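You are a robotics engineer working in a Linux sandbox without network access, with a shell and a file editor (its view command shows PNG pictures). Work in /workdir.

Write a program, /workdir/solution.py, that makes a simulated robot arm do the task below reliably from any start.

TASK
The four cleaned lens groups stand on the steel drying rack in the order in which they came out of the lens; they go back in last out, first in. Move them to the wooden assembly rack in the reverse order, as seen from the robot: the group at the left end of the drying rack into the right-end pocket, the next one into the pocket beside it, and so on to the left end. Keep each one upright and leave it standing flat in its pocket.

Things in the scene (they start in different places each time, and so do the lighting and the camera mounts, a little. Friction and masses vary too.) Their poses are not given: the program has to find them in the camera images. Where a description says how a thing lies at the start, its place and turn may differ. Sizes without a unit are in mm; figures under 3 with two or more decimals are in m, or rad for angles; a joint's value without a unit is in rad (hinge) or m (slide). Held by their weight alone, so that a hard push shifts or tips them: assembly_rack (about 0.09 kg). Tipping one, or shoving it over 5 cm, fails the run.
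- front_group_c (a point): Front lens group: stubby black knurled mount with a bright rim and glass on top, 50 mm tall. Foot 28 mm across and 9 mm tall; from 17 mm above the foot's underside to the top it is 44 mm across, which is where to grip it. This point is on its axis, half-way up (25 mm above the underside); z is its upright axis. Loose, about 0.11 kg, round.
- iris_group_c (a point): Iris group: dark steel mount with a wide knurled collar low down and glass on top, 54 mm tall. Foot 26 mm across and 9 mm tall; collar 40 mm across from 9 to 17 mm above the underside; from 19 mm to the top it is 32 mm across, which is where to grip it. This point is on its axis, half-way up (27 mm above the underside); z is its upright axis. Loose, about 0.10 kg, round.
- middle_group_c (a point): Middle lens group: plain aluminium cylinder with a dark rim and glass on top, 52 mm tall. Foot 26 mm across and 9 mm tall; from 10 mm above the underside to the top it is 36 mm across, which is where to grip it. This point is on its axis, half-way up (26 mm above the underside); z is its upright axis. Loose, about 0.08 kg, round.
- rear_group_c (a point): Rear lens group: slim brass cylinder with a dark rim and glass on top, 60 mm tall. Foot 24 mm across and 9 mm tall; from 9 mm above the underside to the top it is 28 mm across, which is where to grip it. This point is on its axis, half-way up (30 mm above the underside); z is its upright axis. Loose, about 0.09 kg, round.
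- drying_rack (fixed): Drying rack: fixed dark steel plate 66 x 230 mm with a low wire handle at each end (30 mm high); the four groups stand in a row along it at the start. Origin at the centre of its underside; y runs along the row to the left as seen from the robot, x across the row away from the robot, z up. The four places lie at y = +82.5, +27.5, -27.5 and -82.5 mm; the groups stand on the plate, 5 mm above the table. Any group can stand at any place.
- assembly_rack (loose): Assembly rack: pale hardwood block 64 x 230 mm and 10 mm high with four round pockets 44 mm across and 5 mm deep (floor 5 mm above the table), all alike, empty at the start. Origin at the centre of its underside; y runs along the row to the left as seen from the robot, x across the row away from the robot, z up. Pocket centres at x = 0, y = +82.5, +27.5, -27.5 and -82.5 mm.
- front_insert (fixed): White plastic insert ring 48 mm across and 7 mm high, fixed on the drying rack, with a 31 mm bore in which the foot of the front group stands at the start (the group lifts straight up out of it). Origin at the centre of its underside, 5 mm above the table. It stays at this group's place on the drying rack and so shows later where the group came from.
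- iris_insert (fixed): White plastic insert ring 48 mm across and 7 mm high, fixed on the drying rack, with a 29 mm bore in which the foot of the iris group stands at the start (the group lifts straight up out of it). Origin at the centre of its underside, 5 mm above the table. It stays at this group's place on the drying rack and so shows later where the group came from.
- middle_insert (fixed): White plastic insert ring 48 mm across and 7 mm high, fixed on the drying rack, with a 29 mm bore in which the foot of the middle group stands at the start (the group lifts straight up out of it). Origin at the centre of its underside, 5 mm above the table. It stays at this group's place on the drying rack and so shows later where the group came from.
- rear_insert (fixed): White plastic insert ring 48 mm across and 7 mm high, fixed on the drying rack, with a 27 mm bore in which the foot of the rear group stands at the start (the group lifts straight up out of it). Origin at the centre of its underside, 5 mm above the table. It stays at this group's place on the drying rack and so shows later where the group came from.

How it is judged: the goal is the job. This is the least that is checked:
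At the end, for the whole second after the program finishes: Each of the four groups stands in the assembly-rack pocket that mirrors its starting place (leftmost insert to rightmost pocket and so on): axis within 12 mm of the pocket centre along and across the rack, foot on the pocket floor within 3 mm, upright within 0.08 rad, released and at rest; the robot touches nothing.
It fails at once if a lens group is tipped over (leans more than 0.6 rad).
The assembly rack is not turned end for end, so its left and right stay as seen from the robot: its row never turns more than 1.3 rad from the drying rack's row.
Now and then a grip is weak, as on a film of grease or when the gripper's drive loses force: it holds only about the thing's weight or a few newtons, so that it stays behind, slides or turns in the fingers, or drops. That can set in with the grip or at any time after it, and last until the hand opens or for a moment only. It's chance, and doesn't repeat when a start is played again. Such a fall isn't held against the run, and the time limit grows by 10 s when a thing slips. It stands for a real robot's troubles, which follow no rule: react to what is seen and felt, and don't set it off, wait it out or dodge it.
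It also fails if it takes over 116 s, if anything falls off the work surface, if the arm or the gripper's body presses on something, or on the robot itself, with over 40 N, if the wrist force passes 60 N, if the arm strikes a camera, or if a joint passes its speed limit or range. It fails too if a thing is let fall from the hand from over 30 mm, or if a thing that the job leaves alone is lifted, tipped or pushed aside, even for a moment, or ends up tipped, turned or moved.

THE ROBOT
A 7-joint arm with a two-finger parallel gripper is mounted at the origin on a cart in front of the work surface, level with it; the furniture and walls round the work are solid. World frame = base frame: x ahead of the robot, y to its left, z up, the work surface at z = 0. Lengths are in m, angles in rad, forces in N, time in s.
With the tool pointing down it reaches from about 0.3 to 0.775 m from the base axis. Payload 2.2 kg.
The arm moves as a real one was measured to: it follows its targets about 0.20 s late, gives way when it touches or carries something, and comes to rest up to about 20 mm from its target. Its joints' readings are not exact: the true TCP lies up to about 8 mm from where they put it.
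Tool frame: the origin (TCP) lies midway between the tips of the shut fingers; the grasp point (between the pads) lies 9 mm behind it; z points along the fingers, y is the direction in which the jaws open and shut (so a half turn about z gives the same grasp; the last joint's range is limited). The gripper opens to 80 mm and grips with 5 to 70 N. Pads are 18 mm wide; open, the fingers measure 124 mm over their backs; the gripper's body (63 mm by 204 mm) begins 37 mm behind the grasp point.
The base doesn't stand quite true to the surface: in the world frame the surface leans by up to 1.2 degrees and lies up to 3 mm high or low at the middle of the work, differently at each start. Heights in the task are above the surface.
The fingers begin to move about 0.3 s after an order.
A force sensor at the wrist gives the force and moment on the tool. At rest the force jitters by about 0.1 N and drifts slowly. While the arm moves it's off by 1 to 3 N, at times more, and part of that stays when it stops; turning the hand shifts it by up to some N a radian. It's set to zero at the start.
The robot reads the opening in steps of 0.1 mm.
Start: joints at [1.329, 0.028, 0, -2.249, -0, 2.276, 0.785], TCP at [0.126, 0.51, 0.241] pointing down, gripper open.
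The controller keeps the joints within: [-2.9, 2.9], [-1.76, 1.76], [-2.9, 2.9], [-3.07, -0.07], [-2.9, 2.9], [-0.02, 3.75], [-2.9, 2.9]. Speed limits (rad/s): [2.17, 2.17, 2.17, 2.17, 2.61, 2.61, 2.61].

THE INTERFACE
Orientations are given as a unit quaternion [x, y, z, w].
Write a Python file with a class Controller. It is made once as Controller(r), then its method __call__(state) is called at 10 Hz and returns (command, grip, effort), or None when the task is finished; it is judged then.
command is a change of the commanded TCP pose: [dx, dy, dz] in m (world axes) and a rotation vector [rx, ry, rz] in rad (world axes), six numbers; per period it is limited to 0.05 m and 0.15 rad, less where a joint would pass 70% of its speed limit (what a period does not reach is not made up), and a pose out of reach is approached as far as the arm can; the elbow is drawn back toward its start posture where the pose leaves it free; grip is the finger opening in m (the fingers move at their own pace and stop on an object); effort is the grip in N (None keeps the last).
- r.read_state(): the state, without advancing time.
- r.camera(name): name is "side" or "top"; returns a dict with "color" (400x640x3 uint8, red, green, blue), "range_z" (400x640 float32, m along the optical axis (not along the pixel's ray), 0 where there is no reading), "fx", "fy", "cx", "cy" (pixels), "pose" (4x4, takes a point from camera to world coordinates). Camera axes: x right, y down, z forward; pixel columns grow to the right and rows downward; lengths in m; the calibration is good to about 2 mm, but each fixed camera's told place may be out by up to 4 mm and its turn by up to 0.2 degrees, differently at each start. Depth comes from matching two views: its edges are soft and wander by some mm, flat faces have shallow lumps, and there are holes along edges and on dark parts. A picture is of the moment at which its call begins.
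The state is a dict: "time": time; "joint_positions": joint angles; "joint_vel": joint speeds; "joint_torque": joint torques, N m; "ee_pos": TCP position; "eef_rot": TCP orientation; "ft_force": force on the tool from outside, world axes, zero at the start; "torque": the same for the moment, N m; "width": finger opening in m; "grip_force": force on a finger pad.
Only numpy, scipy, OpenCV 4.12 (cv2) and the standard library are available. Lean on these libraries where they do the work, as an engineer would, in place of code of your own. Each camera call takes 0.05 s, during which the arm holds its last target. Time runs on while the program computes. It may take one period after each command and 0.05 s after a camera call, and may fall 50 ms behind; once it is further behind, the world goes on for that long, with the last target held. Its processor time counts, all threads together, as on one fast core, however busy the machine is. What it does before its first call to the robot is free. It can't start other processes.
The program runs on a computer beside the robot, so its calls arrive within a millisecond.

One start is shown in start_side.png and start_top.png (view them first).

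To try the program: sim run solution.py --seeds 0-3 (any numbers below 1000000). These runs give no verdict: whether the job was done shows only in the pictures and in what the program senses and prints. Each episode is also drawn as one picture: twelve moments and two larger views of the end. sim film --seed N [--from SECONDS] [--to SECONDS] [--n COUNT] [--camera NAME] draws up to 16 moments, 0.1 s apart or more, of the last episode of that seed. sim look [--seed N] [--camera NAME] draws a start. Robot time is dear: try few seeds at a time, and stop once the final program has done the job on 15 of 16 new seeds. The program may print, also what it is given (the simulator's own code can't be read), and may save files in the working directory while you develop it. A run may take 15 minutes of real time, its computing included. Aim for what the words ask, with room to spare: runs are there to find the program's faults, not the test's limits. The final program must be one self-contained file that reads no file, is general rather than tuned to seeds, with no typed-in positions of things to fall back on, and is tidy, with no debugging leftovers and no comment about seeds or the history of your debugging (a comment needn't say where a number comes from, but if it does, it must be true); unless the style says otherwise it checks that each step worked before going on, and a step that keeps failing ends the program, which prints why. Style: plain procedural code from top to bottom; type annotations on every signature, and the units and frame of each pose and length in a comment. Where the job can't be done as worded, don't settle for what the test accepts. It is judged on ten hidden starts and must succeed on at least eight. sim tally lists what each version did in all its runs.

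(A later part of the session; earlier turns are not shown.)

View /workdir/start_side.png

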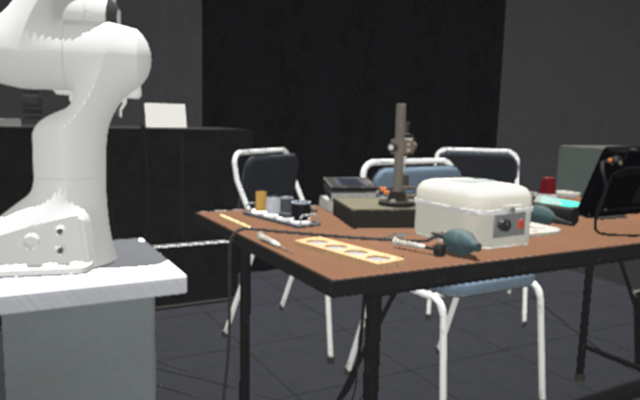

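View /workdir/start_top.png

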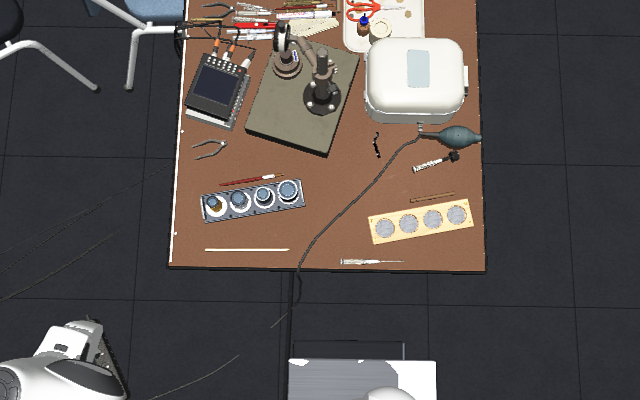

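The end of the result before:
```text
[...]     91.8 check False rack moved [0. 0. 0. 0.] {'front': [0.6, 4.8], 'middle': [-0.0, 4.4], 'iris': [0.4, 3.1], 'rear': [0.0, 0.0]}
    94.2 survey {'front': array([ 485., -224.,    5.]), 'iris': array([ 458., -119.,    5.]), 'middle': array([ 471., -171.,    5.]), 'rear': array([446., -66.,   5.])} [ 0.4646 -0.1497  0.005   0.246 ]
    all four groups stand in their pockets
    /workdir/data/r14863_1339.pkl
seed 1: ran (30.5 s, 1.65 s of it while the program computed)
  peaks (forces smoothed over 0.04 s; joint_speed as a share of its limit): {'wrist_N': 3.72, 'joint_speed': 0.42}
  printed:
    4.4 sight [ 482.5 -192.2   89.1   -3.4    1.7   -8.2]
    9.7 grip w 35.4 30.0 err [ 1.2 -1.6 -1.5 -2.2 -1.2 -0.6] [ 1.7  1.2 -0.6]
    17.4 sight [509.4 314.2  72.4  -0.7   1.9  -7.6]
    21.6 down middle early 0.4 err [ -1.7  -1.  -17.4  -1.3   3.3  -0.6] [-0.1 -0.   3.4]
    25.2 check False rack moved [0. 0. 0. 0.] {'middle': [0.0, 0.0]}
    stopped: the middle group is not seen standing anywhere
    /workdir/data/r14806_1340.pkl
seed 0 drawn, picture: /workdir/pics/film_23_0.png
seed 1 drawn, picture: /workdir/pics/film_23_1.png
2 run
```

View /workdir/pics/film_23_1.png

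```bash
cd /workdir; cat > tk.py <<'E'
import pickle,sys,numpy as np
np.set_printoptions(suppress=True,linewidth=220,precision=3)
L=pickle.load(open(sys.argv[1],'rb'));a,b=map(float,sys.argv[2:4])
for st,t,e,tr,h,o in L['ticks']:
    if a<=st['time']<=b: print(f"{st['time']:.1f}",(t*1e3).round(0),'e',(e*1e3).round(1),'tr',(tr[:3]*1e3).round(1),'F',st['ft_force'].round(1),'M',st['torque'][:2].round(2),round(st['width']*1e3,1),round(st['grip_force'],1))
E
python3 tk.py data/r14863_1339.pkl 2.5 26.5
cat > vw.py <<'E'
import pickle,sys,numpy as np,cv2
ims=[]
for f in sys.argv[1:]:
    L=pickle.load(open(f,'rb'))
    for st,v,T in L['views'][1:]:
        im=cv2.resize(v['color'][90:300,130:540,::-1],None,fx=1.1,fy=1.1);cv2.putText(im,f"{st['time']:.1f}",(2,14),0,.5,(0,255,0));ims.append(im)
while len(ims)%4: ims.append(ims[0]*0)
cv2.imwrite('a.png',np.vstack([np.hstack(ims[i:i+4]) for i in range(0,len(ims),4)]))
E
python3 vw.py data/r14863_1339.pkl data/r14806_1340.pkl
```

View /workdir/a.png

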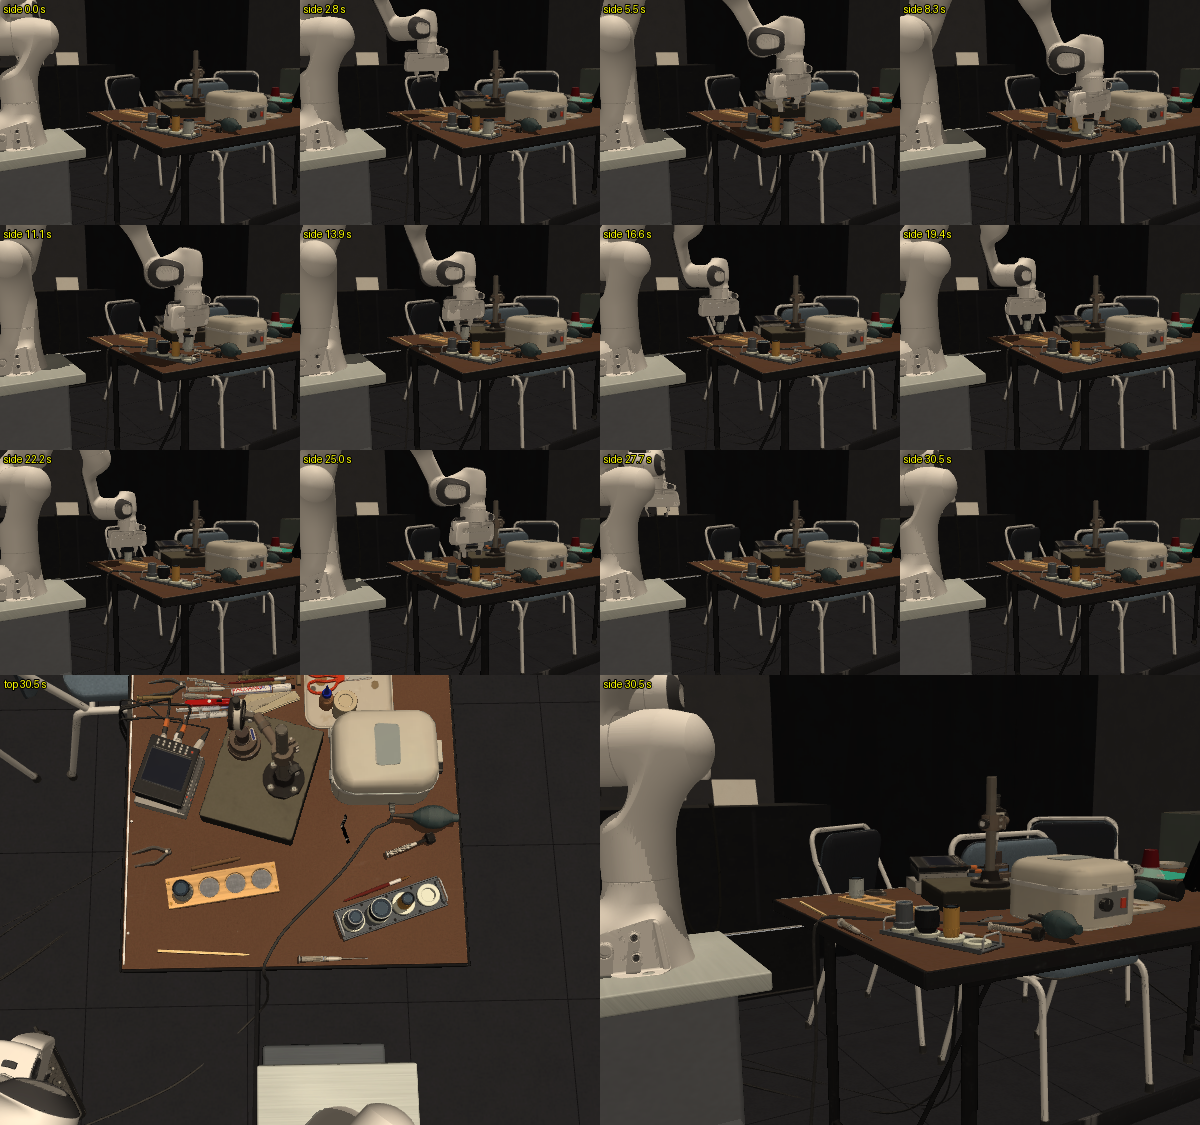

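```text
2.5 [505. 303.  96.   6.] e [ 23.1 -25.3  -8.6   0.5  -7.4  12.2] tr [ 9.   6.5 -3.7] F [-2.  -0.3 -0.7] M [-0.02 -0.01] 68.0 0.0
2.6 [514. 293.  92.  14.] e [ 17.5 -20.5  -6.9   0.8  -6.8  10.8] tr [ 9.   5.8 -3.6] F [-0.6 -0.4 -0.5] M [-0.05 -0.04] 68.0 0.0
2.7 [518. 287.  90.  18.] e [ 10.7 -12.8  -4.3   2.   -5.9   9. ] tr [ 8.5  6.2 -3.3] F [ 0.6  2.1 -2.3] M [-0.1  -0.04] 68.0 0.0
2.8 [519. 286.  90.  18.] e [ 4.2 -4.6 -1.6  3.9 -4.5  6.3] tr [ 7.3  7.5 -2.7] F [ 0.3 -0.3 -0.4] M [-0.15 -0.06] 68.0 0.0
2.9 [519. 286.  90.  18.] e [-0.6  1.2  0.9  4.9 -3.5  2.9] tr [ 5.9  9.3 -1.9] F [ 1.1 -0.8 -0.6] M [-0.15 -0.06] 68.0 0.0
3.0 [519. 286.  90.  18.] e [-2.7  2.6  2.4  3.  -3.1  0.1] tr [ 4.7 10.6 -1. ] F [-0.8 -1.6  0.2] M [-0.13 -0.03] 68.0 0.0
3.1 [519. 286.  90.  18.] e [-4.8  2.7  3.5 -0.5 -3.  -3.7] tr [ 3.2 11.5  0.1] F [-0.3 -0.2 -0.4] M [-0.09  0.02] 68.0 0.0
3.3 [519. 286.  90.  18.] e [ -2.3  -3.7   3.3  -5.9  -2.9 -13.3] tr [ 2.5 10.4  1.1] F [-0.7  0.3  0.8] M [-0.05  0.04] 68.0 0.0
3.4 [519. 286.  90.  18.] e [ -0.9  -6.5   3.4  -8.1  -3.3 -17.7] tr [2.2 8.4 2.1] F [-1.3 -0.7  0. ] M [-0.06  0.03] 68.0 0.0
3.5 [519. 286.  90.  18.] e [  0.1  -8.5   3.5  -9.6  -3.8 -20.7] tr [2.3 5.9 3.2] F [-1.6  0.6  0. ] M [-0.05  0.06] 68.0 0.0
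3.6 [519. 286.  90.  18.] e [  0.3  -8.7   3.5  -9.8  -3.9 -19.3] tr [2.3 3.2 4.2] F [-1.4  0.1  0.1] M [-0.05  0.05] 68.0 0.0
3.7 [519. 286.  90.  18.] e [ -0.3  -7.9   3.4  -9.9  -3.8 -14.1] tr [2.3 0.9 5.2] F [-1.4  0.2 -0.4] M [-0.06  0.05] 68.0 0.0
3.8 [519. 286.  90.  18.] e [ -1.3  -6.4   2.9 -10.1  -3.   -7.4] tr [ 1.9 -1.1  6.1] F [-1. -0. -0.] M [-0.06  0.03] 68.0 0.0
3.9 [519. 286.  90.  18.] e [-2.9 -4.4  2.  -8.8 -0.7 -1.7] tr [ 1.  -2.4  6.7] F [-0.7  0.1 -0.3] M [-0.07  0.05] 68.0 0.0
4.0 [519. 286.  90.  18.] e [-4.3 -2.5  1.  -6.6  2.   2.4] tr [-0.3 -3.1  7. ] F [-1.2  0.2 -0.3] M [-0.06  0.03] 68.0 0.0
4.1 [519. 286.  90.  18.] e [-4.7 -0.8  0.1 -4.2  3.7  4.8] tr [-1.7 -3.4  7.1] F [-0.9  0.3  0.8] M [-0.06  0.03] 68.0 0.0
4.2 [519. 286.  90.  18.] e [-4.   0.2 -0.4 -2.1  4.   5.5] tr [-2.9 -3.3  6.9] F [-1.  -0.2  0. ] M [-0.05  0.03] 68.0 0.0
4.3 [519. 286.  90.  18.] e [-2.7  0.6 -0.6 -0.5  3.4  5.1] tr [-3.7 -3.1  6.8] F [-0.5 -0.2  0.2] M [-0.06  0.03] 68.0 0.0
4.4 [519. 286.  90.  18.] e [-1.2  0.6 -0.7  0.5  2.2  3.8] tr [-4.1 -2.9  6.6] F [-1.4  0.3 -0.7] M [-0.06  0.04] 68.0 0.0
4.5 [519. 286.  89.  18.] e [ 0.2  0.4 -0.9  1.   1.   2.3] tr [-4.  -2.8  6.4] F [-1.   0.5 -0.7] M [-0.05  0.04] 68.0 0.0
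4.6 [519. 286.  86.  18.] e [ 1.2  0.3 -1.5  1.1 -0.2  1. ] tr [-3.6 -2.7  6.1] F [-0.7  0.2 -0.1] M [-0.05  0.03] 68.0 0.0
4.7 [519. 286.  82.  18.] e [ 1.8  0.2 -3.   1.1 -1.4  0.1] tr [-3.1 -2.6  5.8] F [-1.1 -0.4 -0.3] M [-0.05  0.04] 68.0 0.0
4.8 [519. 286.  76.  18.] e [ 2.5  0.5 -5.5  1.2 -3.4 -0.5] tr [-2.3 -2.5  5.1] F [-1.4 -0.4  0.1] M [-0.04  0.03] 68.0 0.0
4.9 [519. 286.  69.  18.] e [ 3.4  1.2 -9.1  1.1 -5.  -0.7] tr [-1.3 -2.1  3.8] F [-0.8 -0.2  0.2] M [-0.06  0.03] 68.0 0.0
5.0 [519. 286.  62.  18.] e [  4.1   1.8 -13.2  -0.   -4.5  -0.6] tr [-0.1 -1.6  1.5] F [-0.9  0.1  0.6] M [-0.07  0.04] 68.0 0.0
5.1 [519. 286.  55.  18.] e [  4.3   2.3 -15.7  -1.   -2.8  -0.4] tr [ 1.2 -0.9 -1.2] F [-0.7 -0.7 -0.6] M [-0.05  0.03] 68.0 0.0
5.2 [519. 286.  48.  18.] e [  4.3   2.5 -15.6  -1.3  -1.1  -0.3] tr [ 2.5 -0.2 -3.8] F [-1.8 -1.8 -0.7] M [-0.05  0.04] 68.0 0.0
5.3 [519. 286.  43.  18.] e [  4.8   3.  -12.9  -0.5  -0.2  -0.1] tr [ 3.9  0.7 -5.6] F [-0.  -1.4  0.2] M [-0.06  0.03] 68.0 0.0
5.4 [519. 286.  39.  18.] e [ 5.7  3.5 -8.6  0.9 -0.  -0.2] tr [ 5.6  1.8 -6.4] F [-1.4  0.   0.3] M [-0.06  0.06] 68.0 0.0
5.5 [519. 286.  36.  18.] e [ 6.   3.7 -4.   2.3 -0.4 -0.3] tr [ 7.4  2.9 -6.1] F [-1.8 -0.1 -0.2] M [-0.05  0.05] 68.0 0.0
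5.6 [519. 286.  35.  18.] e [ 5.2  3.1 -0.2  3.2 -0.6 -0.5] tr [ 9.   3.8 -5.1] F [-1.7 -0.6  0.3] M [-0.06  0.04] 68.0 0.0
5.7 [519. 286.  35.  18.] e [ 3.5  1.9  2.4  3.2 -0.5 -0.5] tr [10.   4.4 -3.7] F [-0.3  0.1  0.4] M [-0.05  0.03] 68.0 0.0
5.8 [519. 286.  35.  18.] e [ 1.3  0.7  3.7  2.4  0.1 -0.3] tr [10.4  4.6 -2.3] F [-0.5 -0.2 -0.2] M [-0.04  0.04] 68.0 0.0
5.9 [519. 286.  35.  18.] e [-1.1 -0.6  3.5  0.5  2.5 -0.2] tr [10.1  4.4 -1.1] F [-0.6 -0.3 -0.1] M [-0.04  0.01] 68.0 0.0
6.0 [519. 286.  35.  18.] e [-3.  -1.6  2.5 -1.8  5.4 -0. ] tr [ 9.2  3.9 -0.4] F [-0.3 -0.2  1. ] M [-0.05  0.04] 68.0 0.0
6.1 [519. 286.  35.  18.] e [-4.2 -2.2  1.6 -3.5  7.4  0.2] tr [7.9 3.3 0.1] F [-0.9  0.7  0.4] M [-0.05  0.03] 68.0 0.0
6.2 [519. 286.  35.  18.] e [-4.5 -2.4  1.3 -4.1  7.9  0.2] tr [6.6 2.6 0.5] F [-1.2  0.4 -0.1] M [-0.04  0.04] 68.0 0.0
6.3 [519. 286.  35.  18.] e [-4.5 -2.4  1.4 -4.2  7.7  0.2] tr [5.2 1.9 0.9] F [-1.1  0.  -0.4] M [-0.05  0.04] 68.0 0.0
6.4 [519. 286.  35.  18.] e [-4.5 -2.4  1.4 -4.3  7.6  0.1] tr [3.9 1.1 1.3] F [-1.   0.2 -0.3] M [-0.05  0.04] 68.0 0.0
6.5 [519. 286.  35.  18.] e [-4.5 -2.4  1.4 -4.2  7.6  0.1] tr [2.5 0.4 1.8] F [-1.1  0.3 -0.1] M [-0.05  0.04] 68.0 0.0
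6.6 [519. 286.  35.  18.] e [-4.4 -2.5  1.4 -4.1  7.6  0.1] tr [ 1.2 -0.3  2.2] F [-1.   0.1 -0.4] M [-0.04  0.04] 68.0 0.0
6.7 [519. 286.  35.  18.] e [-4.4 -2.5  1.4 -4.1  7.5  0.1] tr [-0.1 -1.1  2.6] F [-0.9  0.2 -0.3] M [-0.05  0.04] 68.0 0.0
6.8 [519. 286.  35.  18.] e [-4.2 -2.5  1.6 -3.9  7.2  0. ] tr [-1.4 -1.8  3.1] F [-1.   0.2 -0.3] M [-0.04  0.03] 68.0 0.0
6.9 [519. 286.  35.  18.] e [-3.7 -2.1  2.  -3.1  6.   0.1] tr [-2.5 -2.5  3.7] F [-1.1  0.5  0.2] M [-0.04  0.05] 68.0 0.0
7.0 [519. 286.  35.  18.] e [-2.9 -1.6  2.6 -2.   4.1  0.1] tr [-3.4 -2.9  4.5] F [-1.3  0.2  0.1] M [-0.06  0.05] 68.0 0.0
7.1 [519. 286.  35.  18.] e [-2.1 -1.2  3.2 -0.9  2.1  0.1] tr [-4.  -3.3  5.4] F [-1.3  0.1  0.1] M [-0.05  0.05] 68.0 0.0
7.2 [519. 286.  35.  18.] e [-1.5 -0.8  3.4 -0.   0.4  0.1] tr [-4.4 -3.5  6.5] F [-1.   0.7  0.6] M [-0.05  0.05] 68.0 0.0
7.3 [519. 286.  35.  18.] e [-0.8 -0.4  3.1  0.5 -0.7  0.1] tr [-4.7 -3.6  7.4] F [-1.2  0.7 -0.4] M [-0.03  0.03] 68.0 0.0
7.4 [519. 286.  35.  18.] e [-0.4 -0.2  2.3  0.7 -1.3  0.1] tr [-4.8 -3.7  8.1] F [-0.8  0.3 -0.2] M [-0.05  0.03] 68.0 0.0
7.5 [519. 286.  35.  18.] e [-0.1 -0.   1.1  0.5 -1.4  0.1] tr [-4.8 -3.7  8.4] F [-0.9  0.1 -0.3] M [-0.06  0.03] 68.0 0.0
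7.6 [519. 286.  35.  18.] e [ 0.2  0.1 -0.   0.2 -1.1  0.1] tr [-4.8 -3.7  8.4] F [-0.5  0.4 -0.2] M [-0.04  0.02] 68.0 0.0
7.7 [519. 286.  35.  18.] e [ 0.4  0.2 -0.9 -0.  -0.8  0.1] tr [-4.8 -3.7  8.4] F [-0.8  0.5 -0.7] M [-0.04  0.02] 68.0 0.0
7.8 [519. 286.  35.  18.] e [ 0.5  0.3 -1.4 -0.1 -0.6  0. ] tr [-4.8 -3.7  8.4] F [-0.6  0.5 -0.2] M [-0.04  0.03] 68.0 0.0
7.9 [519. 286.  35.  18.] e [ 0.7  0.3 -1.5 -0.1 -0.7  0. ] tr [-4.8 -3.7  8.4] F [-0.5  0.4 -0.1] M [-0.05  0.01] 68.0 0.0
8.0 [519. 286.  35.  18.] e [ 0.8  0.4 -1.4 -0.  -0.9 -0. ] tr [-4.8 -3.7  8.4] F [-0.6  0.4 -0.2] M [-0.04  0.03] 61.8 0.0
8.1 [519. 286.  35.  18.] e [ 0.9  0.4 -1.4  0.1 -1.  -0. ] tr [-4.8 -3.7  8.4] F [-0.6  0.4 -0.3] M [-0.06 -0.  ] 52.3 0.1
8.2 [519. 286.  35.  18.] e [-1.   0.8 -3.5 -1.1  3.1  0.4] tr [-4.8 -3.7  8.4] F [-0.8  0.1 -0.3] M [-0.04 -0.09] 43.9 29.7
8.3 [519. 286.  35.  18.] e [-1.   1.4 -3.7 -1.   2.3  1.3] tr [-4.8 -3.7  8.4] F [ 0.7  0.5 -0.8] M [ 0.03 -0.4 ] 43.9 29.7
8.4 [519. 286.  36.  18.] e [-1.   1.4 -3.4 -0.8  2.3  1. ] tr [-5.1 -3.3  7.3] F [ 0.9  0.1 -0.8] M [ 0.01 -0.45] 43.9 29.7
8.5 [519. 286.  39.  18.] e [-1.   1.4 -2.7 -0.6  2.4  0.9] tr [-5.4 -2.9  6.3] F [ 0.8  0.3 -0.5] M [-0.   -0.47] 43.9 29.7
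8.6 [519. 286.  43.  18.] e [-1.   1.3 -0.9 -0.5  2.5  0.7] tr [-5.7 -2.5  5.5] F [ 1.4  0.3 -0.6] M [-0.   -0.53] 43.9 29.8
8.7 [519. 286.  49.  18.] e [-0.9  1.3  2.3 -0.3  2.6  0.5] tr [-6.  -2.1  5.2] F [ 1.4 -0.1 -1.3] M [-0.02 -0.58] 43.9 29.8
8.8 [519. 286.  56.  18.] e [-1.   1.1  6.6 -0.3  3.   0.3] tr [-6.3 -1.8  5.9] F [ 1.6 -0.  -2. ] M [-0.08 -0.52] 43.9 29.7
8.9 [519. 286.  61.  18.] e [-0.9  0.7 10.4 -0.3  2.6 -0. ] tr [-6.6 -1.6  7.3] F [ 0.7  0.1 -2.7] M [-0.06 -0.52] 43.9 29.7
9.0 [519. 286.  64.  18.] e [-0.8  0.  11.8 -0.1  0.8 -0.2] tr [-6.8 -1.6  9.2] F [-0.4 -1.3 -0.8] M [-0.08 -0.3 ] 43.9 29.7
9.1 [519. 286.  67.  18.] e [ 0.4 -1.2 10.4  0.9 -5.1 -0.6] tr [-6.7 -1.9 10.9] F [-1.9 -0.6 -1.2] M [-0.07  0.04] 43.9 29.6
9.2 [519. 286.  68.  18.] e [ 1.3 -2.5  6.6  0.3 -7.8 -1. ] tr [-6.3 -2.7 11.9] F [-0.6  0.1 -1.5] M [-0.03  0.02] 43.9 29.6
9.3 [519. 286.  68.  18.] e [ 1.5 -2.9  2.  -0.5 -7.8 -1.1] tr [-5.8 -3.5 11.9] F [-0.2  0.2 -0.7] M [-0.04  0.02] 43.9 29.6
9.4 [519. 286.  68.  18.] e [ 1.6 -2.6 -1.9 -1.2 -6.1 -1. ] tr [-5.4 -4.3 11.1] F [-0.6  0.4 -1.1] M [-0.04  0.01] 43.9 29.6
9.5 [519. 286.  68.  18.] e [ 1.8 -1.7 -3.9 -1.3 -4.5 -0.7] tr [-4.8 -4.8  9.9] F [-0.9 -0.3 -0.9] M [-0.05  0.01] 43.9 29.6
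9.6 [519. 286.  68.  18.] e [ 2.2 -0.4 -4.  -0.1 -4.9 -0.4] tr [-4.1 -5.   8.7] F [-0.8 -0.1 -1. ] M [-0.05  0.02] 43.9 29.6
9.7 [519. 286.  68.  18.] e [ 2.7  1.  -3.2  1.7 -6.4 -0.1] tr [-3.3 -4.7  7.7] F [-1.1 -0.6 -0.8] M [-0.07  0.04] 43.9 29.6
9.8 [519. 286.  68.  18.] e [ 3.   2.  -2.7  3.1 -7.4  0.2] tr [-2.4 -4.1  6.9] F [-1.3  0.  -1.2] M [-0.07  0.03] 43.9 29.6
9.9 [519. 286.  68.  18.] e [ 3.1  2.4 -2.5  3.9 -7.7  0.2] tr [-1.5 -3.4  6.1] F [-1.  -0.2 -1.3] M [-0.06  0.02] 43.9 29.6
10.0 [517. 287.  68.  19.] e [ 2.7  2.7 -2.4  4.3 -7.5  0.5] tr [-0.6 -2.6  5.4] F [-1.2 -0.2 -1.3] M [-0.06  0.02] 43.9 29.6
10.1 [513. 287.  68.  21.] e [ 1.6  2.9 -2.4  4.6 -7.4  0.9] tr [ 0.2 -1.8  4.7] F [-1.  -0.2 -0.9] M [-0.06  0.02] 43.9 29.6
10.2 [507. 285.  68.  23.] e [-1.   2.8 -2.4  4.9 -7.2  1.9] tr [ 0.7 -1.   4. ] F [-1.1  0.2 -0.8] M [-0.07  0.01] 43.9 29.6
10.3 [498. 284.  68.  26.] e [-4.6  1.9 -1.9  5.2 -8.2  3.1] tr [ 0.8 -0.3  3.4] F [-1.2 -0.2 -1.3] M [-0.06 -0.01] 43.9 29.6
10.4 [488. 283.  68.  30.] e [-9.1  0.2 -0.2  4.5 -8.2  4.2] tr [0.1 0.1 3.3] F [-0.7 -0.6 -1.2] M [-0.03 -0.01] 43.9 29.6
10.5 [477. 281.  68.  34.] e [-13.7  -1.5   3.    3.2  -7.4   5.2] tr [-1.4  0.   4.2] F [ 0.4  1.1 -1.3] M [-0.02 -0.04] 43.9 29.6
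10.6 [466. 278.  68.  38.] e [-16.9  -3.    6.    1.9  -6.9   5.9] tr [-3.4 -0.4  6. ] F [-0.4 -0.5 -1.2] M [-0.04 -0.03] 43.9 29.6
10.7 [455. 274.  68.  42.] e [-18.1  -4.5   7.8   1.2  -6.1   5.9] tr [-5.5 -1.   8.4] F [ 0.5 -0.7  0.1] M [-0.04 -0.01] 43.9 29.6
10.8 [446. 269.  68.  46.] e [-17.3  -6.2   7.8   1.1  -5.    5.2] tr [-7.6 -1.9 10.7] F [-2.  -0.5 -0.7] M [-0.02  0.01] 43.9 29.6
10.9 [438. 261.  68.  49.] e [-15.1  -8.1   6.    1.3  -3.6   4.3] tr [-9.1 -3.  12.5] F [-2.2 -0.7 -1.6] M [-0.01  0.03] 43.9 29.6
11.0 [432. 251.  68.  53.] e [-11.7 -10.    3.3   1.5  -2.3   3.5] tr [-9.9 -4.1 13.5] F [-0.5  1.  -1.7] M [-0.01  0.04] 43.9 29.6
11.1 [428. 241.  68.  57.] e [ -7.5 -11.6   0.4   1.6  -1.1   4.9] tr [-10.   -5.2  13.6] F [-0.  -0.1 -2.1] M [-0.08  0.02] 43.9 29.6
11.2 [426. 230.  68.  61.] e [ -2.2 -13.9  -2.1   1.3  -0.2   9.5] tr [-9.  -6.5 13. ] F [-3.1  1.3 -1.8] M [-0.01  0.08] 43.9 29.6
11.3 [425. 218.  68.  65.] e [  2.9 -15.7  -3.8   1.3   0.6  17.4] tr [-7.1 -8.1 11.9] F [-2.3  0.6 -0.4] M [0.01 0.11] 43.9 29.6
11.4 [425. 206.  68.  69.] e [  6.1 -15.4  -4.6   1.8   1.6  20.6] tr [-4.7 -9.3 10.5] F [-2.1 -0.2 -1.1] M [-0.01  0.11] 43.9 29.6
11.5 [425. 194.  68.  74.] e [  6.9 -13.3  -4.7   2.7   2.7  19.6] tr [-2.4 -9.8  9.1] F [-1.7 -0.2 -3.2] M [-0.03  0.11] 43.9 29.6
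11.6 [425. 182.  68.  78.] e [  5.8 -10.4  -4.2   3.8   3.6  16. ] tr [-0.6 -9.4  7.8] F [-2.   0.5 -1.4] M [-0.05  0.06] 43.9 29.6
11.7 [425. 170.  68.  83.] e [ 3.6 -7.7 -3.2  4.9  4.  11. ] tr [ 0.4 -8.1  6.9] F [-1.2 -1.2 -0.3] M [-0.06  0.04] 43.9 29.6
11.8 [425. 158.  68.  87.] e [ 1.3 -6.2 -1.9  6.   3.9  5.2] tr [ 0.8 -6.3  6.3] F [-1.5 -1.2 -1. ] M [-0.07  0.04] 43.9 29.6
11.9 [425. 147.  68.  92.] e [-0.4 -6.2 -0.6  6.4  3.1  0.4] tr [ 0.7 -4.6  6.1] F [-2.6 -0.5 -1.3] M [-0.05  0.03] 43.9 29.6
12.0 [423. 135.  68.  96.] e [-1.6 -7.6  0.5  4.9  1.4 -2.2] tr [ 0.3 -3.3  6.3] F [-0.8 -0.3 -2.1] M [-0.05  0.03] 43.9 29.6
12.1 [420. 124.  68. 100.] e [-2.8 -9.4  1.2  2.7 -0.4 -3.2] tr [-0.3 -2.6  6.7] F [-0.6  0.  -1.7] M [-0.04  0.02] 43.9 29.6
12.2 [416. 114.  68. 104.] e [ -4.1 -10.9   1.6   0.4  -2.   -2.9] tr [-0.9 -2.5  7.1] F [-1.1 -0.1 -2.5] M [-0.05  0.02] 43.9 29.6
12.3 [412. 104.  68. 107.] e [ -5.4 -11.8   1.7  -1.3  -3.   -1.8] tr [-1.6 -2.8  7.6] F [-1.6  0.9 -1.6] M [-0.05  0.03] 43.9 29.6
12.4 [410.  94.  68. 111.] e [ -5.8 -12.2   1.6  -2.4  -3.8  -0.2] tr [-2.3 -3.4  8.1] F [-1.   0.9 -2.2] M [-0.04  0.03] 43.9 29.6
12.5 [410.  84.  68. 115.] e [ -4.6 -12.1   1.2  -2.8  -4.    1.2] tr [-2.8 -4.   8.5] F [-2.   1.9 -0.7] M [-0.06  0.03] 43.9 29.6
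12.6 [414.  74.  68. 118.] e [ -1.5 -11.6   0.6  -2.9  -3.9   2.3] tr [-2.9 -4.5  8.7] F [-1.6  2.5 -1.2] M [-0.06  0.05] 43.9 29.6
12.7 [420.  65.  68. 122.] e [  3.  -10.9  -0.3  -2.9  -3.    3.1] tr [-2.5 -4.9  8.6] F [-2.7 -0.4 -1.7] M [-0.06  0.08] 43.9 29.6
12.8 [428.  57.  68. 125.] e [  7.7 -10.   -1.5  -3.   -1.5   3.7] tr [-1.4 -5.1  8.1] F [-2.5  0.2 -0.9] M [-0.05  0.09] 43.9 29.6
12.9 [437.  48.  68. 128.] e [11.8 -9.  -2.7 -3.3  1.5  4.1] tr [ 0.2 -5.   7.3] F [-1.9  0.  -1. ] M [-0.07  0.05] 43.9 29.6
13.0 [445.  40.  68. 131.] e [16.2 -7.7 -3.8 -3.7  5.   4.3] tr [ 2.7 -4.7  6.2] F [-0.8 -0.4 -0.3] M [-0.09  0.11] 43.9 29.6
13.1 [454.  31.  68. 134.] e [18.1 -7.1 -6.3 -4.7 14.1  4.3] tr [ 5.6 -4.3  4.3] F [-0.9  0.9 -1.1] M [-0.08  0.12] 43.9 29.6
13.2 [462.  23.  68. 137.] e [17.4 -7.3 -8.7 -5.4 25.2  4.1] tr [ 8.2 -3.9  1.7] F [-2.1 -0.  -0. ] M [-0.07  0.12] 43.9 29.6
13.3 [471.  14.  68. 141.] e [15.8 -7.9 -9.4 -4.7 29.7  3.6] tr [10.4 -3.7 -1.1] F [-2.7  1.2 -1.3] M [-0.08  0.11] 43.9 29.6
13.4 [479.   6.  68. 144.] e [13.9 -8.6 -8.3 -3.1 26.9  3.2] tr [12.1 -3.7 -3.6] F [-1.1  0.7 -1.8] M [-0.06  0.11] 43.9 29.6
13.5 [486.  -4.  68. 147.] e [11.4 -9.3 -6.  -1.3 20.1  3.1] tr [13.1 -3.9 -5.4] F [-2.5  0.7 -0. ] M [-0.07  0.09] 43.9 29.6
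13.6 [491. -13.  68. 151.] e [  8.5 -10.   -3.    0.4  11.9   3.3] tr [13.4 -4.3 -6.3] F [-1.9  0.8 -1.6] M [-0.06  0.07] 43.9 29.6
13.7 [497. -23.  68. 154.] e [  5.4 -10.6   0.1   1.8   4.2   3.7] tr [13.  -4.7 -6.3] F [-0.9  0.4 -1.1] M [-0.03  0.03] 43.9 29.6
13.8 [502. -33.  68. 158.] e [  3.1 -10.7   2.9   2.7  -2.1   4. ] tr [12.2 -5.  -5.4] F [-1.8  0.   0.3] M [-0.05  0.02] 43.9 29.6
13.9 [507. -43.  68. 162.] e [  1.6 -10.5   4.9   3.2  -6.2   4.2] tr [11.  -5.2 -3.9] F [-2.3  0.3 -1. ] M [-0.03  0.04] 43.9 29.6
14.0 [513. -53.  68. 165.] e [  1.2 -10.    5.7   3.4  -8.3   4.4] tr [ 9.8 -5.3 -2.2] F [-2.6  0.3  0.4] M [-0.06  0.04] 43.9 29.6
14.1 [518. -63.  68. 169.] e [ 1.5 -9.4  5.4  3.4 -8.3  4.4] tr [ 8.7 -5.1 -0.6] F [-1.1  1.4 -0.2] M [-0.07  0.04] 43.9 29.6
14.2 [522. -73.  68. 173.] e [ 2.3 -8.9  4.2  3.2 -7.2  4.4] tr [ 7.9 -4.8  0.6] F [-1.6  1.  -0.1] M [-0.09  0.04] 43.9 29.6
14.3 [526. -83.  68. 176.] e [ 3.1 -8.7  2.4  3.1 -5.2  4.2] tr [ 7.4 -4.5  1.3] F [-1.7 -1.1 -1.6] M [-0.06  0.05] 43.9 29.6
14.4 [529. -94.  68. 180.] e [ 3.6 -9.   0.6  3.  -3.2  3.9] tr [ 7.1 -4.1  1.5] F [-1.8  0.2 -1.1] M [-0.06  0.04] 43.9 29.6
< truncated lines 120-125 >
...[ 8.8 -3.6 -0.9] F [-2.1  0.3 -0.4] M [-0.07  0.04] 43.9 29.6
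15.1 [ 540. -173.   68.  210.] e [  1.1 -11.8   0.3   2.5  -2.1   4.7] tr [ 9.  -3.6 -0.8] F [-1.9  0.7 -0.2] M [-0.06  0.06] 43.9 29.6
15.2 [ 539. -185.   68.  214.] e [  0.  -11.8   1.    2.3  -2.6   4.8] tr [ 9.  -3.6 -0.5] F [-2.6  1.4 -1.1] M [-0.07  0.05] 43.9 29.6
15.3 [ 535. -194.   68.  218.] e [ -1.3 -11.4   1.3   1.7  -2.9   4.8] tr [ 8.8 -3.6 -0.1] F [-1.4  0.2 -1.6] M [-0.08  0.06] 43.9 29.6
15.4 [ 530. -203.   68.  222.] e [ -3.3 -10.3   1.4   1.2  -2.8   4.7] tr [ 8.5 -3.4  0.3] F [-0.9 -0.8 -1.5] M [-0.1   0.04] 43.9 29.6
15.5 [ 523. -210.   68.  226.] e [-5.8 -8.5  1.5  0.5 -2.6  4.7] tr [ 7.9 -3.1  0.8] F [-1.5 -0.  -1.3] M [-0.1   0.05] 43.9 29.6
15.6 [ 513. -215.   68.  230.] e [-8.6 -6.5  1.7 -0.2 -2.5  4.5] tr [ 7.1 -2.7  1.3] F [-0.9 -0.7 -1.2] M [-0.1   0.06] 43.9 29.6
15.7 [ 503. -219.   68.  233.] e [-12.9  -4.1   1.7  -1.   -2.5   4.2] tr [ 5.6 -2.   1.8] F [ 0.1 -0.1 -1.6] M [-0.12  0.03] 43.9 29.6
15.8 [ 495. -223.   68.  236.] e [-16.7  -1.7   2.9  -3.   -5.6   3.6] tr [ 3.2 -0.9  2.6] F [-0.7 -0.3 -0.7] M [-0.13  0.  ] 43.9 29.6
15.9 [ 489. -225.   68.  238.] e [-17.4  -0.3   5.8  -7.3 -14.    2.9] tr [0.6 0.2 4.4] F [-0.5  0.9 -1.9] M [-0.13  0.01] 43.9 29.6
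16.0 [ 485. -227.   68.  239.] e [-14.9   0.3   7.8 -11.7 -21.8   2. ] tr [-1.7  1.2  6.7] F [-1.4  0.5 -2.2] M [-0.14  0.03] 43.9 29.6
16.1 [ 484. -228.   68.  240.] e [-11.1   0.6   7.8 -13.1 -22.5   1.2] tr [-3.4  2.1  9.1] F [-0.9 -0.8 -1.2] M [-0.14  0.05] 43.9 29.6
16.2 [ 484. -228.   68.  240.] e [ -6.7   0.4   6.1 -12.5 -18.7   0.5] tr [-4.4  2.6 10.9] F [-2.  -0.7 -1.4] M [-0.13  0.06] 43.9 29.6
16.3 [ 484. -228.   68.  240.] e [ -2.5  -0.4   3.2 -10.7 -12.3  -0. ] tr [-4.7  2.7 11.8] F [-1.6 -0.9 -1.2] M [-0.13  0.08] 43.9 29.6
16.4 [ 484. -228.   68.  240.] e [ 3.8 -3.7 -0.4 -8.6 -5.4 -0.1] tr [-3.4  1.7 11.7] F [-2.1 -1.3 -1.1] M [-0.12  0.09] 43.9 29.6
16.5 [ 484. -228.   68.  240.] e [ 6.1 -5.8 -4.1 -5.9  2.9 -1.2] tr [-1.6 -0.1 10.5] F [-1.9  0.9 -0.8] M [-0.07  0.1 ] 43.9 29.6
16.6 [ 484. -228.   68.  240.] e [ 5.8 -6.1 -5.3 -4.7  6.2 -1.7] tr [ 0.1 -1.9  8.9] F [-1.7  0.1 -1.2] M [-0.08  0.08] 43.9 29.6
16.7 [ 484. -228.   68.  240.] e [ 5.5 -5.6 -5.6 -3.7  8.3 -1.1] tr [ 1.7 -3.6  7.2] F [-1.8  0.9 -1.2] M [-0.07  0.07] 43.9 29.6
16.8 [ 484. -228.   68.  240.] e [ 5.6 -4.8 -5.7 -3.4  8.9  0.3] tr [ 3.4 -5.   5.5] F [-1.4  0.4 -1.4] M [-0.09  0.08] 43.9 29.6
16.9 [ 484. -228.   68.  240.] e [ 5.9 -4.  -5.7 -3.3  9.1  1.9] tr [ 5.2 -6.2  3.8] F [-1.5 -0.1 -1.6] M [-0.11  0.08] 43.9 29.6
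17.0 [ 484. -228.   68.  240.] e [ 5.5 -3.1 -6.  -2.8 10.1  3.1] tr [ 6.8 -7.2  2. ] F [-1.7 -0.1 -1. ] M [-0.11  0.09] 43.9 29.6
17.1 [ 484. -228.   68.  240.] e [ 4.3 -2.2 -5.7 -2.2 11.1  3.6] tr [ 8.1 -7.8  0.3] F [-1.6  0.4 -0.2] M [-0.1   0.09] 43.9 29.6
17.2 [ 484. -228.   68.  240.] e [ 2.7 -1.4 -4.6 -1.9 11.1  3.5] tr [ 8.9 -8.2 -1.1] F [-1.7 -0.  -1.5] M [-0.09  0.1 ] 43.9 29.6
17.3 [ 484. -228.   68.  240.] e [ 1.1 -0.6 -2.7 -1.3 10.1  1.9] tr [ 9.3 -8.4 -1.9] F [-1.9 -0.  -1.2] M [-0.09  0.09] 43.9 29.6
17.4 [ 484. -228.   68.  240.] e [-0.3  0.1 -0.7 -0.4  8.2 -0.9] tr [ 9.2 -8.4 -2.1] F [-2.  -0.2 -2.1] M [-0.1   0.07] 43.9 29.6
17.5 [ 484. -228.   68.  240.] e [-1.3  0.7  1.2  0.5  6.3 -3.6] tr [ 8.8 -8.2 -1.7] F [-1.7  0.3 -2.2] M [-0.11  0.09] 43.9 29.6
17.6 [ 484. -228.   68.  240.] e [-2.   1.1  2.5  1.3  4.8 -5.9] tr [ 8.2 -7.9 -1. ] F [-1.7  0.3 -1.9] M [-0.1   0.09] 43.9 29.6
17.7 [ 484. -228.   68.  240.] e [-2.4  1.4  3.1  1.9  4.  -7.6] tr [ 7.5 -7.5 -0.1] F [-2.5  0.6 -1.7] M [-0.09  0.09] 43.9 29.6
17.8 [ 484. -228.   68.  240.] e [-2.5  1.6  3.1  2.4  4.  -8.5] tr [ 6.7 -7.   0.9] F [-2.1  0.  -1.3] M [-0.08  0.08] 43.9 29.6
17.9 [ 484. -228.   68.  240.] e [-2.5  1.6  3.1  2.4  4.  -8.9] tr [ 6.  -6.5  1.8] F [-2.1  0.4 -1.3] M [-0.08  0.09] 43.9 29.6
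18.0 [ 484. -228.   68.  240.] e [-2.4  1.7  3.1  2.3  4.  -8.9] tr [ 5.2 -6.   2.7] F [-2.3  0.3 -1.5] M [-0.08  0.09] 43.9 29.6
18.1 [ 484. -228.   68.  240.] e [-2.4  1.7  3.1  2.1  4.1 -8.7] tr [ 4.5 -5.5  3.6] F [-1.8  0.4 -1.3] M [-0.08  0.09] 43.9 29.6
18.2 [ 484. -228.   68.  240.] e [-2.4  1.6  3.1  1.9  4.1 -7.5] tr [ 3.8 -5.   4.6] F [-2.  -0.1 -1.3] M [-0.08  0.09] 43.9 29.6
18.3 [ 484. -228.   68.  240.] e [-2.3  1.5  3.2  1.5  3.5 -5.4] tr [ 3.1 -4.6  5.5] F [-1.8 -0.1 -1.2] M [-0.09  0.08] 43.9 29.6
18.4 [ 484. -228.   68.  240.] e [-2.1  1.2  3.3  1.   2.2 -3.3] tr [ 2.4 -4.2  6.5] F [-2.  -0.  -1.1] M [-0.09  0.08] 43.9 29.6
18.5 [ 484. -228.   68.  240.] e [-1.9  1.   3.4  0.3  0.8 -1.3] tr [ 1.9 -3.9  7.6] F [-1.8 -0.2 -1.1] M [-0.09  0.08] 43.9 29.6
18.6 [ 484. -228.   68.  240.] e [-1.7  0.7  3.3 -0.2 -0.5  0.1] tr [ 1.4 -3.7  8.6] F [-1.9  0.2 -1. ] M [-0.09  0.07] 43.9 29.6
18.7 [ 484. -228.   68.  240.] e [-1.6  0.6  2.7 -0.6 -1.2  1. ] tr [ 0.9 -3.5  9.4] F [-1.7  0.1 -1.1] M [-0.1   0.08] 43.9 29.6
18.8 [ 484. -228.   68.  240.] e [-1.7  0.6  1.7 -0.7 -1.3  1.5] tr [ 0.4 -3.3  9.9] F [-1.9  1.  -1.2] M [-0.1   0.07] 43.9 29.6
18.9 [ 484. -228.   68.  240.] e [-1.8  0.7  0.6 -0.7 -0.9  1.6] tr [-0.2 -3.1 10.1] F [-1.2  0.  -1.3] M [-0.1   0.06] 43.9 29.6
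19.0 [ 484. -228.   68.  240.] e [-2.   0.9 -0.4 -0.6 -0.5  1.4] tr [-0.8 -2.8  9.9] F [-1.5 -0.6 -1.5] M [-0.1   0.07] 43.9 29.6
19.1 [ 484. -228.   68.  240.] e [-2.1  1.  -1.1 -0.5 -0.1  1.1] tr [-1.4 -2.5  9.6] F [-1.5 -0.1 -0.8] M [-0.1   0.06] 43.9 29.6
19.2 [ 484. -228.   68.  240.] e [-2.2  1.1 -1.4 -0.4  0.1  0.7] tr [-2.1 -2.2  9.2] F [-1.5  0.3 -1.1] M [-0.09  0.06] 43.9 29.6
19.3 [ 484. -228.   68.  240.] e [-2.   1.  -1.3 -0.5 -0.1  0.5] tr [-2.7 -1.9  8.8] F [-1.6 -0.1 -1.5] M [-0.09  0.06] 43.9 29.6
19.4 [ 484. -228.   68.  240.] e [-1.6  0.8 -0.9 -0.8 -1.1  0.2] tr [-2.7 -1.9  8.8] F [-1.6 -0.1 -1.3] M [-0.1   0.06] 43.9 29.6
19.5 [ 484. -228.   68.  240.] e [-0.9  0.5 -0.4 -1.4 -2.4 -0.1] tr [-2.7 -1.9  8.8] F [-1.5  0.  -0.9] M [-0.1   0.05] 43.9 29.6
19.6 [ 484. -228.   68.  240.] e [-0.3  0.2 -0.1 -1.9 -3.4 -0.2] tr [-2.7 -1.9  8.8] F [-1.2  0.5 -1.1] M [-0.08  0.05] 43.9 29.6
19.7 [ 484. -228.   66.  240.] e [-0.2  0.1 -0.3 -2.  -3.8 -0.3] tr [-2.7 -1.9  8.8] F [-1.5  0.3 -0.7] M [-0.08  0.06] 43.9 29.6
19.8 [ 484. -228.   64.  240.] e [-0.1  0.1 -1.1 -2.1 -3.8 -0.3] tr [-2.8 -1.8  8.8] F [-1.4  0.2 -0.7] M [-0.08  0.06] 43.9 29.6
19.9 [ 484. -228.   62.  240.] e [ 0.1 -0.  -2.4 -2.4 -4.2 -0.2] tr [-2.7 -1.9  8.8] F [-1.3 -0.  -0.8] M [-0.08  0.05] 43.9 29.6
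20.0 [ 484. -228.   60.  240.] e [ 0.8 -0.3 -4.  -3.  -5.5 -0.1] tr [-2.5 -2.   8.8] F [-1.5  0.4 -1.3] M [-0.1   0.05] 43.9 29.6
20.1 [ 484. -228.   58.  240.] e [ 1.7 -0.8 -5.3 -3.9 -7.2  0.1] tr [-1.9 -2.2  8.8] F [-1.5  0.2 -0.9] M [-0.09  0.05] 43.9 29.6
20.2 [ 484. -228.   56.  240.] e [ 2.6 -1.2 -6.7 -4.8 -9.   0.1] tr [-1.2 -2.6  8.8] F [-2.   0.  -0.9] M [-0.08  0.06] 43.9 29.6
20.3 [ 484. -228.   54.  240.] e [  3.3  -1.5  -8.2  -5.4 -10.3   0.1] tr [-0.1 -3.   8.8] F [-1.3  0.  -1.1] M [-0.09  0.05] 43.9 29.6
20.4 [ 484. -228.   52.  240.] e [  3.7  -1.7  -9.8  -5.2 -10.    0.2] tr [ 0.9 -3.5  8.8] F [-1.6 -0.1 -1. ] M [-0.1   0.06] 43.9 29.6
20.5 [ 484. -228.   50.  240.] e [  3.4  -1.6 -11.2  -3.8  -7.5   0.1] tr [ 2.  -4.   8.8] F [-1.8 -0.3 -1. ] M [-0.1   0.05] 43.9 29.6
20.6 [ 484. -228.   48.  240.] e [  2.9  -1.3 -11.9  -2.2  -4.7   0.1] tr [ 2.8 -4.4  8.8] F [-1.   0.1 -1.4] M [-0.1   0.05] 43.9 29.6
20.7 [ 484. -228.   46.  240.] e [  2.6  -1.2 -11.9  -0.7  -2.3   0. ] tr [ 3.6 -4.8  8.8] F [-1.6 -0.2 -1.6] M [-0.08  0.05] 43.9 29.6
20.8 [ 484. -228.   44.  240.] e [  2.4  -1.1 -11.7   0.3  -0.7   0. ] tr [ 4.3 -5.1  8.8] F [-2.  -0.1 -1.2] M [-0.09  0.08] 43.9 29.6
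20.9 [ 484. -228.   42.  240.] e [  2.4  -1.1 -11.4   1.    0.4  -0.1] tr [ 5.1 -5.4  8.8] F [-2.3 -0.2 -1.9] M [-0.08  0.06] 43.9 29.6
21.0 [ 484. -228.   40.  240.] e [  2.6  -1.1 -11.3   1.3   0.8  -0.1] tr [ 5.8 -5.7  8.8] F [-1.9  0.3 -1. ] M [-0.08  0.07] 43.9 29.6
21.1 [ 484. -228.   38.  240.] e [  2.8  -1.3 -11.3   1.3   1.   -0.1] tr [ 6.7 -6.1  8.8] F [-1.3  0.4 -1.2] M [-0.09  0.08] 43.9 29.6
21.2 [ 484. -228.   36.  240.] e [  2.9  -1.4 -11.4   1.2   0.8  -0.2] tr [ 7.5 -6.5  8.8] F [-1.  -0.3 -0.4] M [-0.08  0.08] 43.9 29.6
21.3 [ 484. -228.   34.  240.] e [  2.6  -1.2 -11.7   1.    0.6  -0.2] tr [ 8.3 -6.9  8.8] F [-2.2  0.8 -1.4] M [-0.06  0.09] 43.9 29.6
21.4 [ 484. -228.   32.  240.] e [  1.9  -1.  -11.9   0.8   0.5  -0.2] tr [ 8.9 -7.2  8.8] F [-1.6  0.8 -0.6] M [-0.08  0.07] 43.9 29.6
21.5 [ 484. -228.   30.  240.] e [  1.2  -0.6 -12.1   0.6   0.3  -0.1] tr [ 9.2 -7.4  8.8] F [-2.   0.2 -1.2] M [-0.07  0.07] 43.9 29.6
21.6 [ 484. -228.   28.  240.] e [  0.4  -0.2 -12.1   0.4   0.2  -0. ] tr [ 9.4 -7.4  8.8] F [-1.6  0.4 -1.4] M [-0.09  0.07] 43.9 29.6
21.7 [ 484. -228.   26.  240.] e [ -0.2   0.1 -12.1   0.3  -0.1  -0. ] tr [ 9.3 -7.4  8.8] F [-1.5  0.1 -1.1] M [-0.09  0.06] 43.9 29.6
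21.8 [ 484. -228.   24.  240.] e [ -0.6   0.4 -12.    0.2  -0.2  -0. ] tr [ 9.1 -7.3  8.8] F [-0.8  0.6 -0.9] M [-0.08  0.05] 43.9 29.6
21.9 [ 484. -228.   22.  240.] e [ -0.8   0.5 -11.9   0.2  -0.4  -0. ] tr [ 8.9 -7.1  8.8] F [-1.7  0.3 -0. ] M [-0.09  0.07] 43.9 29.6
22.0 [ 484. -228.   20.  240.] e [ -1.2   0.8 -13.5   0.8   0.5   0.1] tr [ 8.6 -6.9  8.8] F [-2.1  0.5  1.4] M [-0.01  0.23] 43.9 29.4
22.1 [ 484. -228.   20.  240.] e [ -1.3   0.9 -15.1   1.    1.2   0.2] tr [ 8.6 -6.9  8.8] F [-2.8  0.4  3.3] M [0.02 0.42] 43.9 29.3
22.2 [ 484. -228.   20.  240.] e [ -1.3   1.  -16.2   1.1   1.4   0.4] tr [ 8.6 -6.9  8.8] F [-3.2  0.7  4.3] M [0.06 0.5 ] 43.9 29.3
22.3 [ 484. -228.   20.  240.] e [ -1.4   1.  -16.7   1.2   1.8   0.5] tr [ 8.6 -6.9  8.8] F [-3.3  0.9  4.3] M [0.06 0.48] 43.9 29.3
22.4 [ 484. -228.   20.  240.] e [ -1.4   1.  -16.7   1.2   1.8   0.5] tr [ 8.6 -6.9  8.8] F [-3.2  0.7  4.2] M [0.06 0.48] 43.9 29.3
22.5 [ 484. -228.   20.  240.] e [ -1.4   1.  -16.7   1.2   1.7   0.4] tr [ 8.6 -6.9  8.8] F [-3.3  1.   4.2] M [0.07 0.48] 43.9 29.3
22.6 [ 484. -228.   20.  240.] e [ -1.4   1.  -16.7   1.3   1.8   0.4] tr [ 8.6 -6.9  8.8] F [-3.2  0.8  4.2] M [0.06 0.46] 43.9 29.3
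22.7 [ 484. -228.   20.  240.] e [ -1.4   1.  -16.7   1.3   1.7   0.5] tr [ 8.6 -6.9  8.8] F [-3.2  0.7  4.3] M [0.06 0.48] 43.9 29.3
22.8 [ 484. -228.   20.  240.] e [ -1.6   0.9 -15.8   1.7   2.9   0.3] tr [ 8.6 -6.9  8.8] F [-1.2  1.   0.1] M [-0.06  0.06] 50.0 0.0
22.9 [ 484. -228.   20.  240.] e [ -1.1   0.5 -13.4   1.4   2.2   0.1] tr [ 8.6 -6.9  8.8] F [-1.9  0.4  0.7] M [-0.07  0.08] 59.6 0.0
23.0 [ 484. -228.   20.  240.] e [ -0.9   0.4 -11.6   1.1   1.4  -0.1] tr [ 8.6 -6.9  8.8] F [-2.2  0.2  0.4] M [-0.09  0.09] 66.8 0.0
23.1 [ 484. -228.   20.  240.] e [ -0.9   0.4 -10.8   1.    1.1  -0. ] tr [ 8.6 -6.9  8.8] F [-1.7 -0.2  0.2] M [-0.1   0.08] 67.8 0.0
23.2 [ 484. -228.   20.  240.] e [ -1.1   0.5 -10.8   1.1   1.3  -0.1] tr [ 8.6 -6.9  8.8] F [-1.8 -0.   0.2] M [-0.08  0.08] 68.0 0.0
23.3 [ 484. -228.   22.  240.] e [ -1.4   0.7 -10.5   1.3   1.8  -0. ] tr [ 8.1 -6.7  5.5] F [-1.7  0.   0.2] M [-0.07  0.08] 68.0 0.0
23.4 [ 484. -228.   28.  240.] e [-1.5  0.7 -9.   1.4  2.  -0.1] tr [ 7.7 -6.5  2.4] F [-1.9  0.   0.2] M [-0.08  0.07] 68.0 0.0
23.5 [ 484. -228.   36.  240.] e [-1.5  0.7 -5.4  1.3  2.  -0. ] tr [ 7.3 -6.3 -0.4] F [-1.9  0.2  0.1] M [-0.07  0.08] 68.0 0.0
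23.6 [ 484. -228.   48.  240.] e [-1.5  0.7  1.   1.2  2.1 -0. ] tr [ 6.8 -6.  -2. ] F [-1.9 -0.   0. ] M [-0.08  0.08] 68.0 0.0
23.7 [ 484. -228.   62.  240.] e [-2.   1.   9.9  1.7  3.  -0. ] tr [ 6.2 -5.8 -1.8] F [-2.3  0.1  0.4] M [-0.08  0.1 ] 68.0 0.0
23.8 [ 484. -228.   73.  240.] e [-3.5  1.6 19.1  3.4  6.9 -0.1] tr [ 5.2 -5.3  0.6] F [-0.7 -0.1 -0.8] M [-0.07  0.1 ] 68.0 0.0
23.9 [ 484. -228.   81.  240.] e [-5.6  2.5 24.7  5.8 12.5 -0.2] tr [ 3.5 -4.5  4.5] F [-1.1 -0.9 -1.5] M [-0.07  0.08] 68.0 0.0
24.0 [ 484. -228.   87.  240.] e [-7.3  3.1 24.1  5.5 13.9 -0.2] tr [ 1.3 -3.6  8.6] F [-2.2  1.  -1.3] M [-0.07  0.07] 68.0 0.0
24.1 [ 484. -228.   90.  240.] e [-8.8  3.6 17.7  4.  13.4 -0.2] tr [-1.3 -2.5 11.6] F [-1.2  0.9 -0.3] M [-0.07  0.08] 68.0 0.0
24.2 [ 484. -228.   90.  240.] e [-9.4  3.7  8.5  2.1 12.   0. ] tr [-4.1 -1.4 12.7] F [-0.6  0.4  1.5] M [-0.09  0.04] 68.0 0.0
24.3 [ 487. -222.   90.  237.] e [-7.7  4.1 -0.4  0.4  9.9 -0.4] tr [-6.6 -0.5 11.9] F [-2.  -0.4  1.5] M [-0.09  0.06] 68.0 0.0
24.4 [ 493. -209.   90.  230.] e [-3.3  6.2 -6.3 -0.9  7.2 -2. ] tr [-8.1  0.4  9.8] F [-1.7 -0.5  1.4] M [-0.11  0.09] 68.0 0.0
24.5 [ 501. -190.   90.  220.] e [ 3.3 11.6 -8.3 -1.9  3.8 -4. ] tr [-8.3  1.4  7.2] F [-2.5 -1.5  1. ] M [-0.14  0.12] 68.0 0.0
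24.6 [ 511. -165.   90.  207.] e [10.5 19.2 -7.1 -4.5 -0.8 -6.4] tr [-7.   2.8  5.1] F [-1.4 -0.6  0.7] M [-0.19  0.13] 68.0 0.0
24.7 [ 523. -133.   90.  191.] e [16.5 26.8 -5.1 -6.9 -6.1 -9.5] tr [-4.7  4.6  3.6] F [-4.7 -2.1 -0.5] M [-0.23  0.15] 68.0 0.0
24.8 [ 533. -100.   90.  174.] e [ 19.1  32.   -4.2  -7.6  -8.6 -13.8] tr [-2.   6.2  2.3] F [-3.5 -1.7 -1.8] M [-0.23  0.12] 68.0 0.0
24.9 [541. -66.  90. 158.] e [ 19.1  32.9  -4.   -7.1  -9.4 -18. ] tr [0.6 6.8 1.1] F [-1.  -0.6 -0.7] M [-0.2   0.06] 68.0 0.0
25.0 [547. -32.  90. 142.] e [ 17.5  29.8  -3.9  -5.6  -9.5 -22.4] tr [ 3.1  5.8 -0. ] F [-2.4 -2.3 -0.8] M [-0.11  0.04] 68.0 0.0
25.1 [550.   2.  90. 125.] e [ 14.   26.   -3.9  -3.3  -7.1 -25.2] tr [ 5.1  3.5 -1.2] F [-2.  -0.2 -1.4] M [-0.05  0.02] 68.0 0.0
25.2 [551.  36.  90. 109.] e [  9.7  24.6  -3.5  -0.9  -3.6 -25.8] tr [ 6.6  0.7 -2.3] F [ 0.7 -1.7  2.1] M [-0.03  0.02] 68.0 0.0
25.3 [550.  71.  90.  93.] e [  5.5  26.2  -2.5   0.9  -0.5 -24. ] tr [ 7.4 -1.7 -3. ] F [-2.1 -1.3  0.5] M [-0.03  0.01] 68.0 0.0
25.4 [547. 105.  90.  77.] e [  1.4  29.8  -1.    1.9   2.  -20.9] tr [ 7.6 -3.  -3.3] F [-1.8  2.  -0.6] M [-0.04  0.03] 68.0 0.0
25.5 [542. 139.  90.  62.] e [ -2.6  33.8   0.6   2.    3.9 -17.6] tr [ 7.3 -3.2 -3.1] F [ 0.5 -2.3 -2.1] M [-0.08  0.02] 68.0 0.0
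25.6 [536. 171.  90.  47.] e [ -6.2  36.6   2.    1.3   5.5 -14.7] tr [ 6.5 -2.4 -2.5] F [-0.3 -1.3 -0.4] M [-0.08  0.02] 68.0 0.0
25.7 [530. 196.  90.  35.] e [ -8.7  36.3   2.8  -0.    6.5 -12.4] tr [ 5.4 -1.2 -1.6] F [-3.1  0.7 -0.4] M [-0.07  0.02] 68.0 0.0
25.8 [525. 215.  90.  26.] e [ -9.   31.7   3.   -1.2   5.3 -10.3] tr [ 4.4 -0.3 -0.7] F [-1.9 -0.7 -0.4] M [-0.05  0.01] 68.0 0.0
25.9 [522. 226.  90.  21.] e [-7.  23.3  2.5 -1.7  3.2 -8.5] tr [ 3.9 -0.2  0. ] F [-0.8  1.  -0.5] M [0.03 0.04] 68.0 0.0
26.0 [520. 231.  90.  18.] e [-3.7 13.4  1.5 -1.6  1.1 -6.4] tr [ 4.1 -1.1  0.5] F [-2.3  0.3  0.7] M [0.08 0.07] 68.0 0.0
26.1 [520. 231.  90.  18.] e [-0.3  5.   0.4 -0.8 -0.4 -3.4] tr [ 4.9 -2.6  0.6] F [-0.3 -0.1  0.6] M [0.07 0.07] 68.0 0.0
26.3 [520. 231.  90.  18.] e [ 2.7 -2.7 -0.6 -0.1 -1.7  1.7] tr [ 6.1 -4.8  0.4] F [-1.5  1.2 -0.3] M [0.04 0.07] 68.0 0.0
26.4 [520. 231.  90.  18.] e [ 2.1 -1.9 -0.7  0.4 -1.9  3.9] tr [ 6.9 -5.7  0.2] F [-1.1 -0.5 -0.1] M [-0.01  0.04] 68.0 0.0
```

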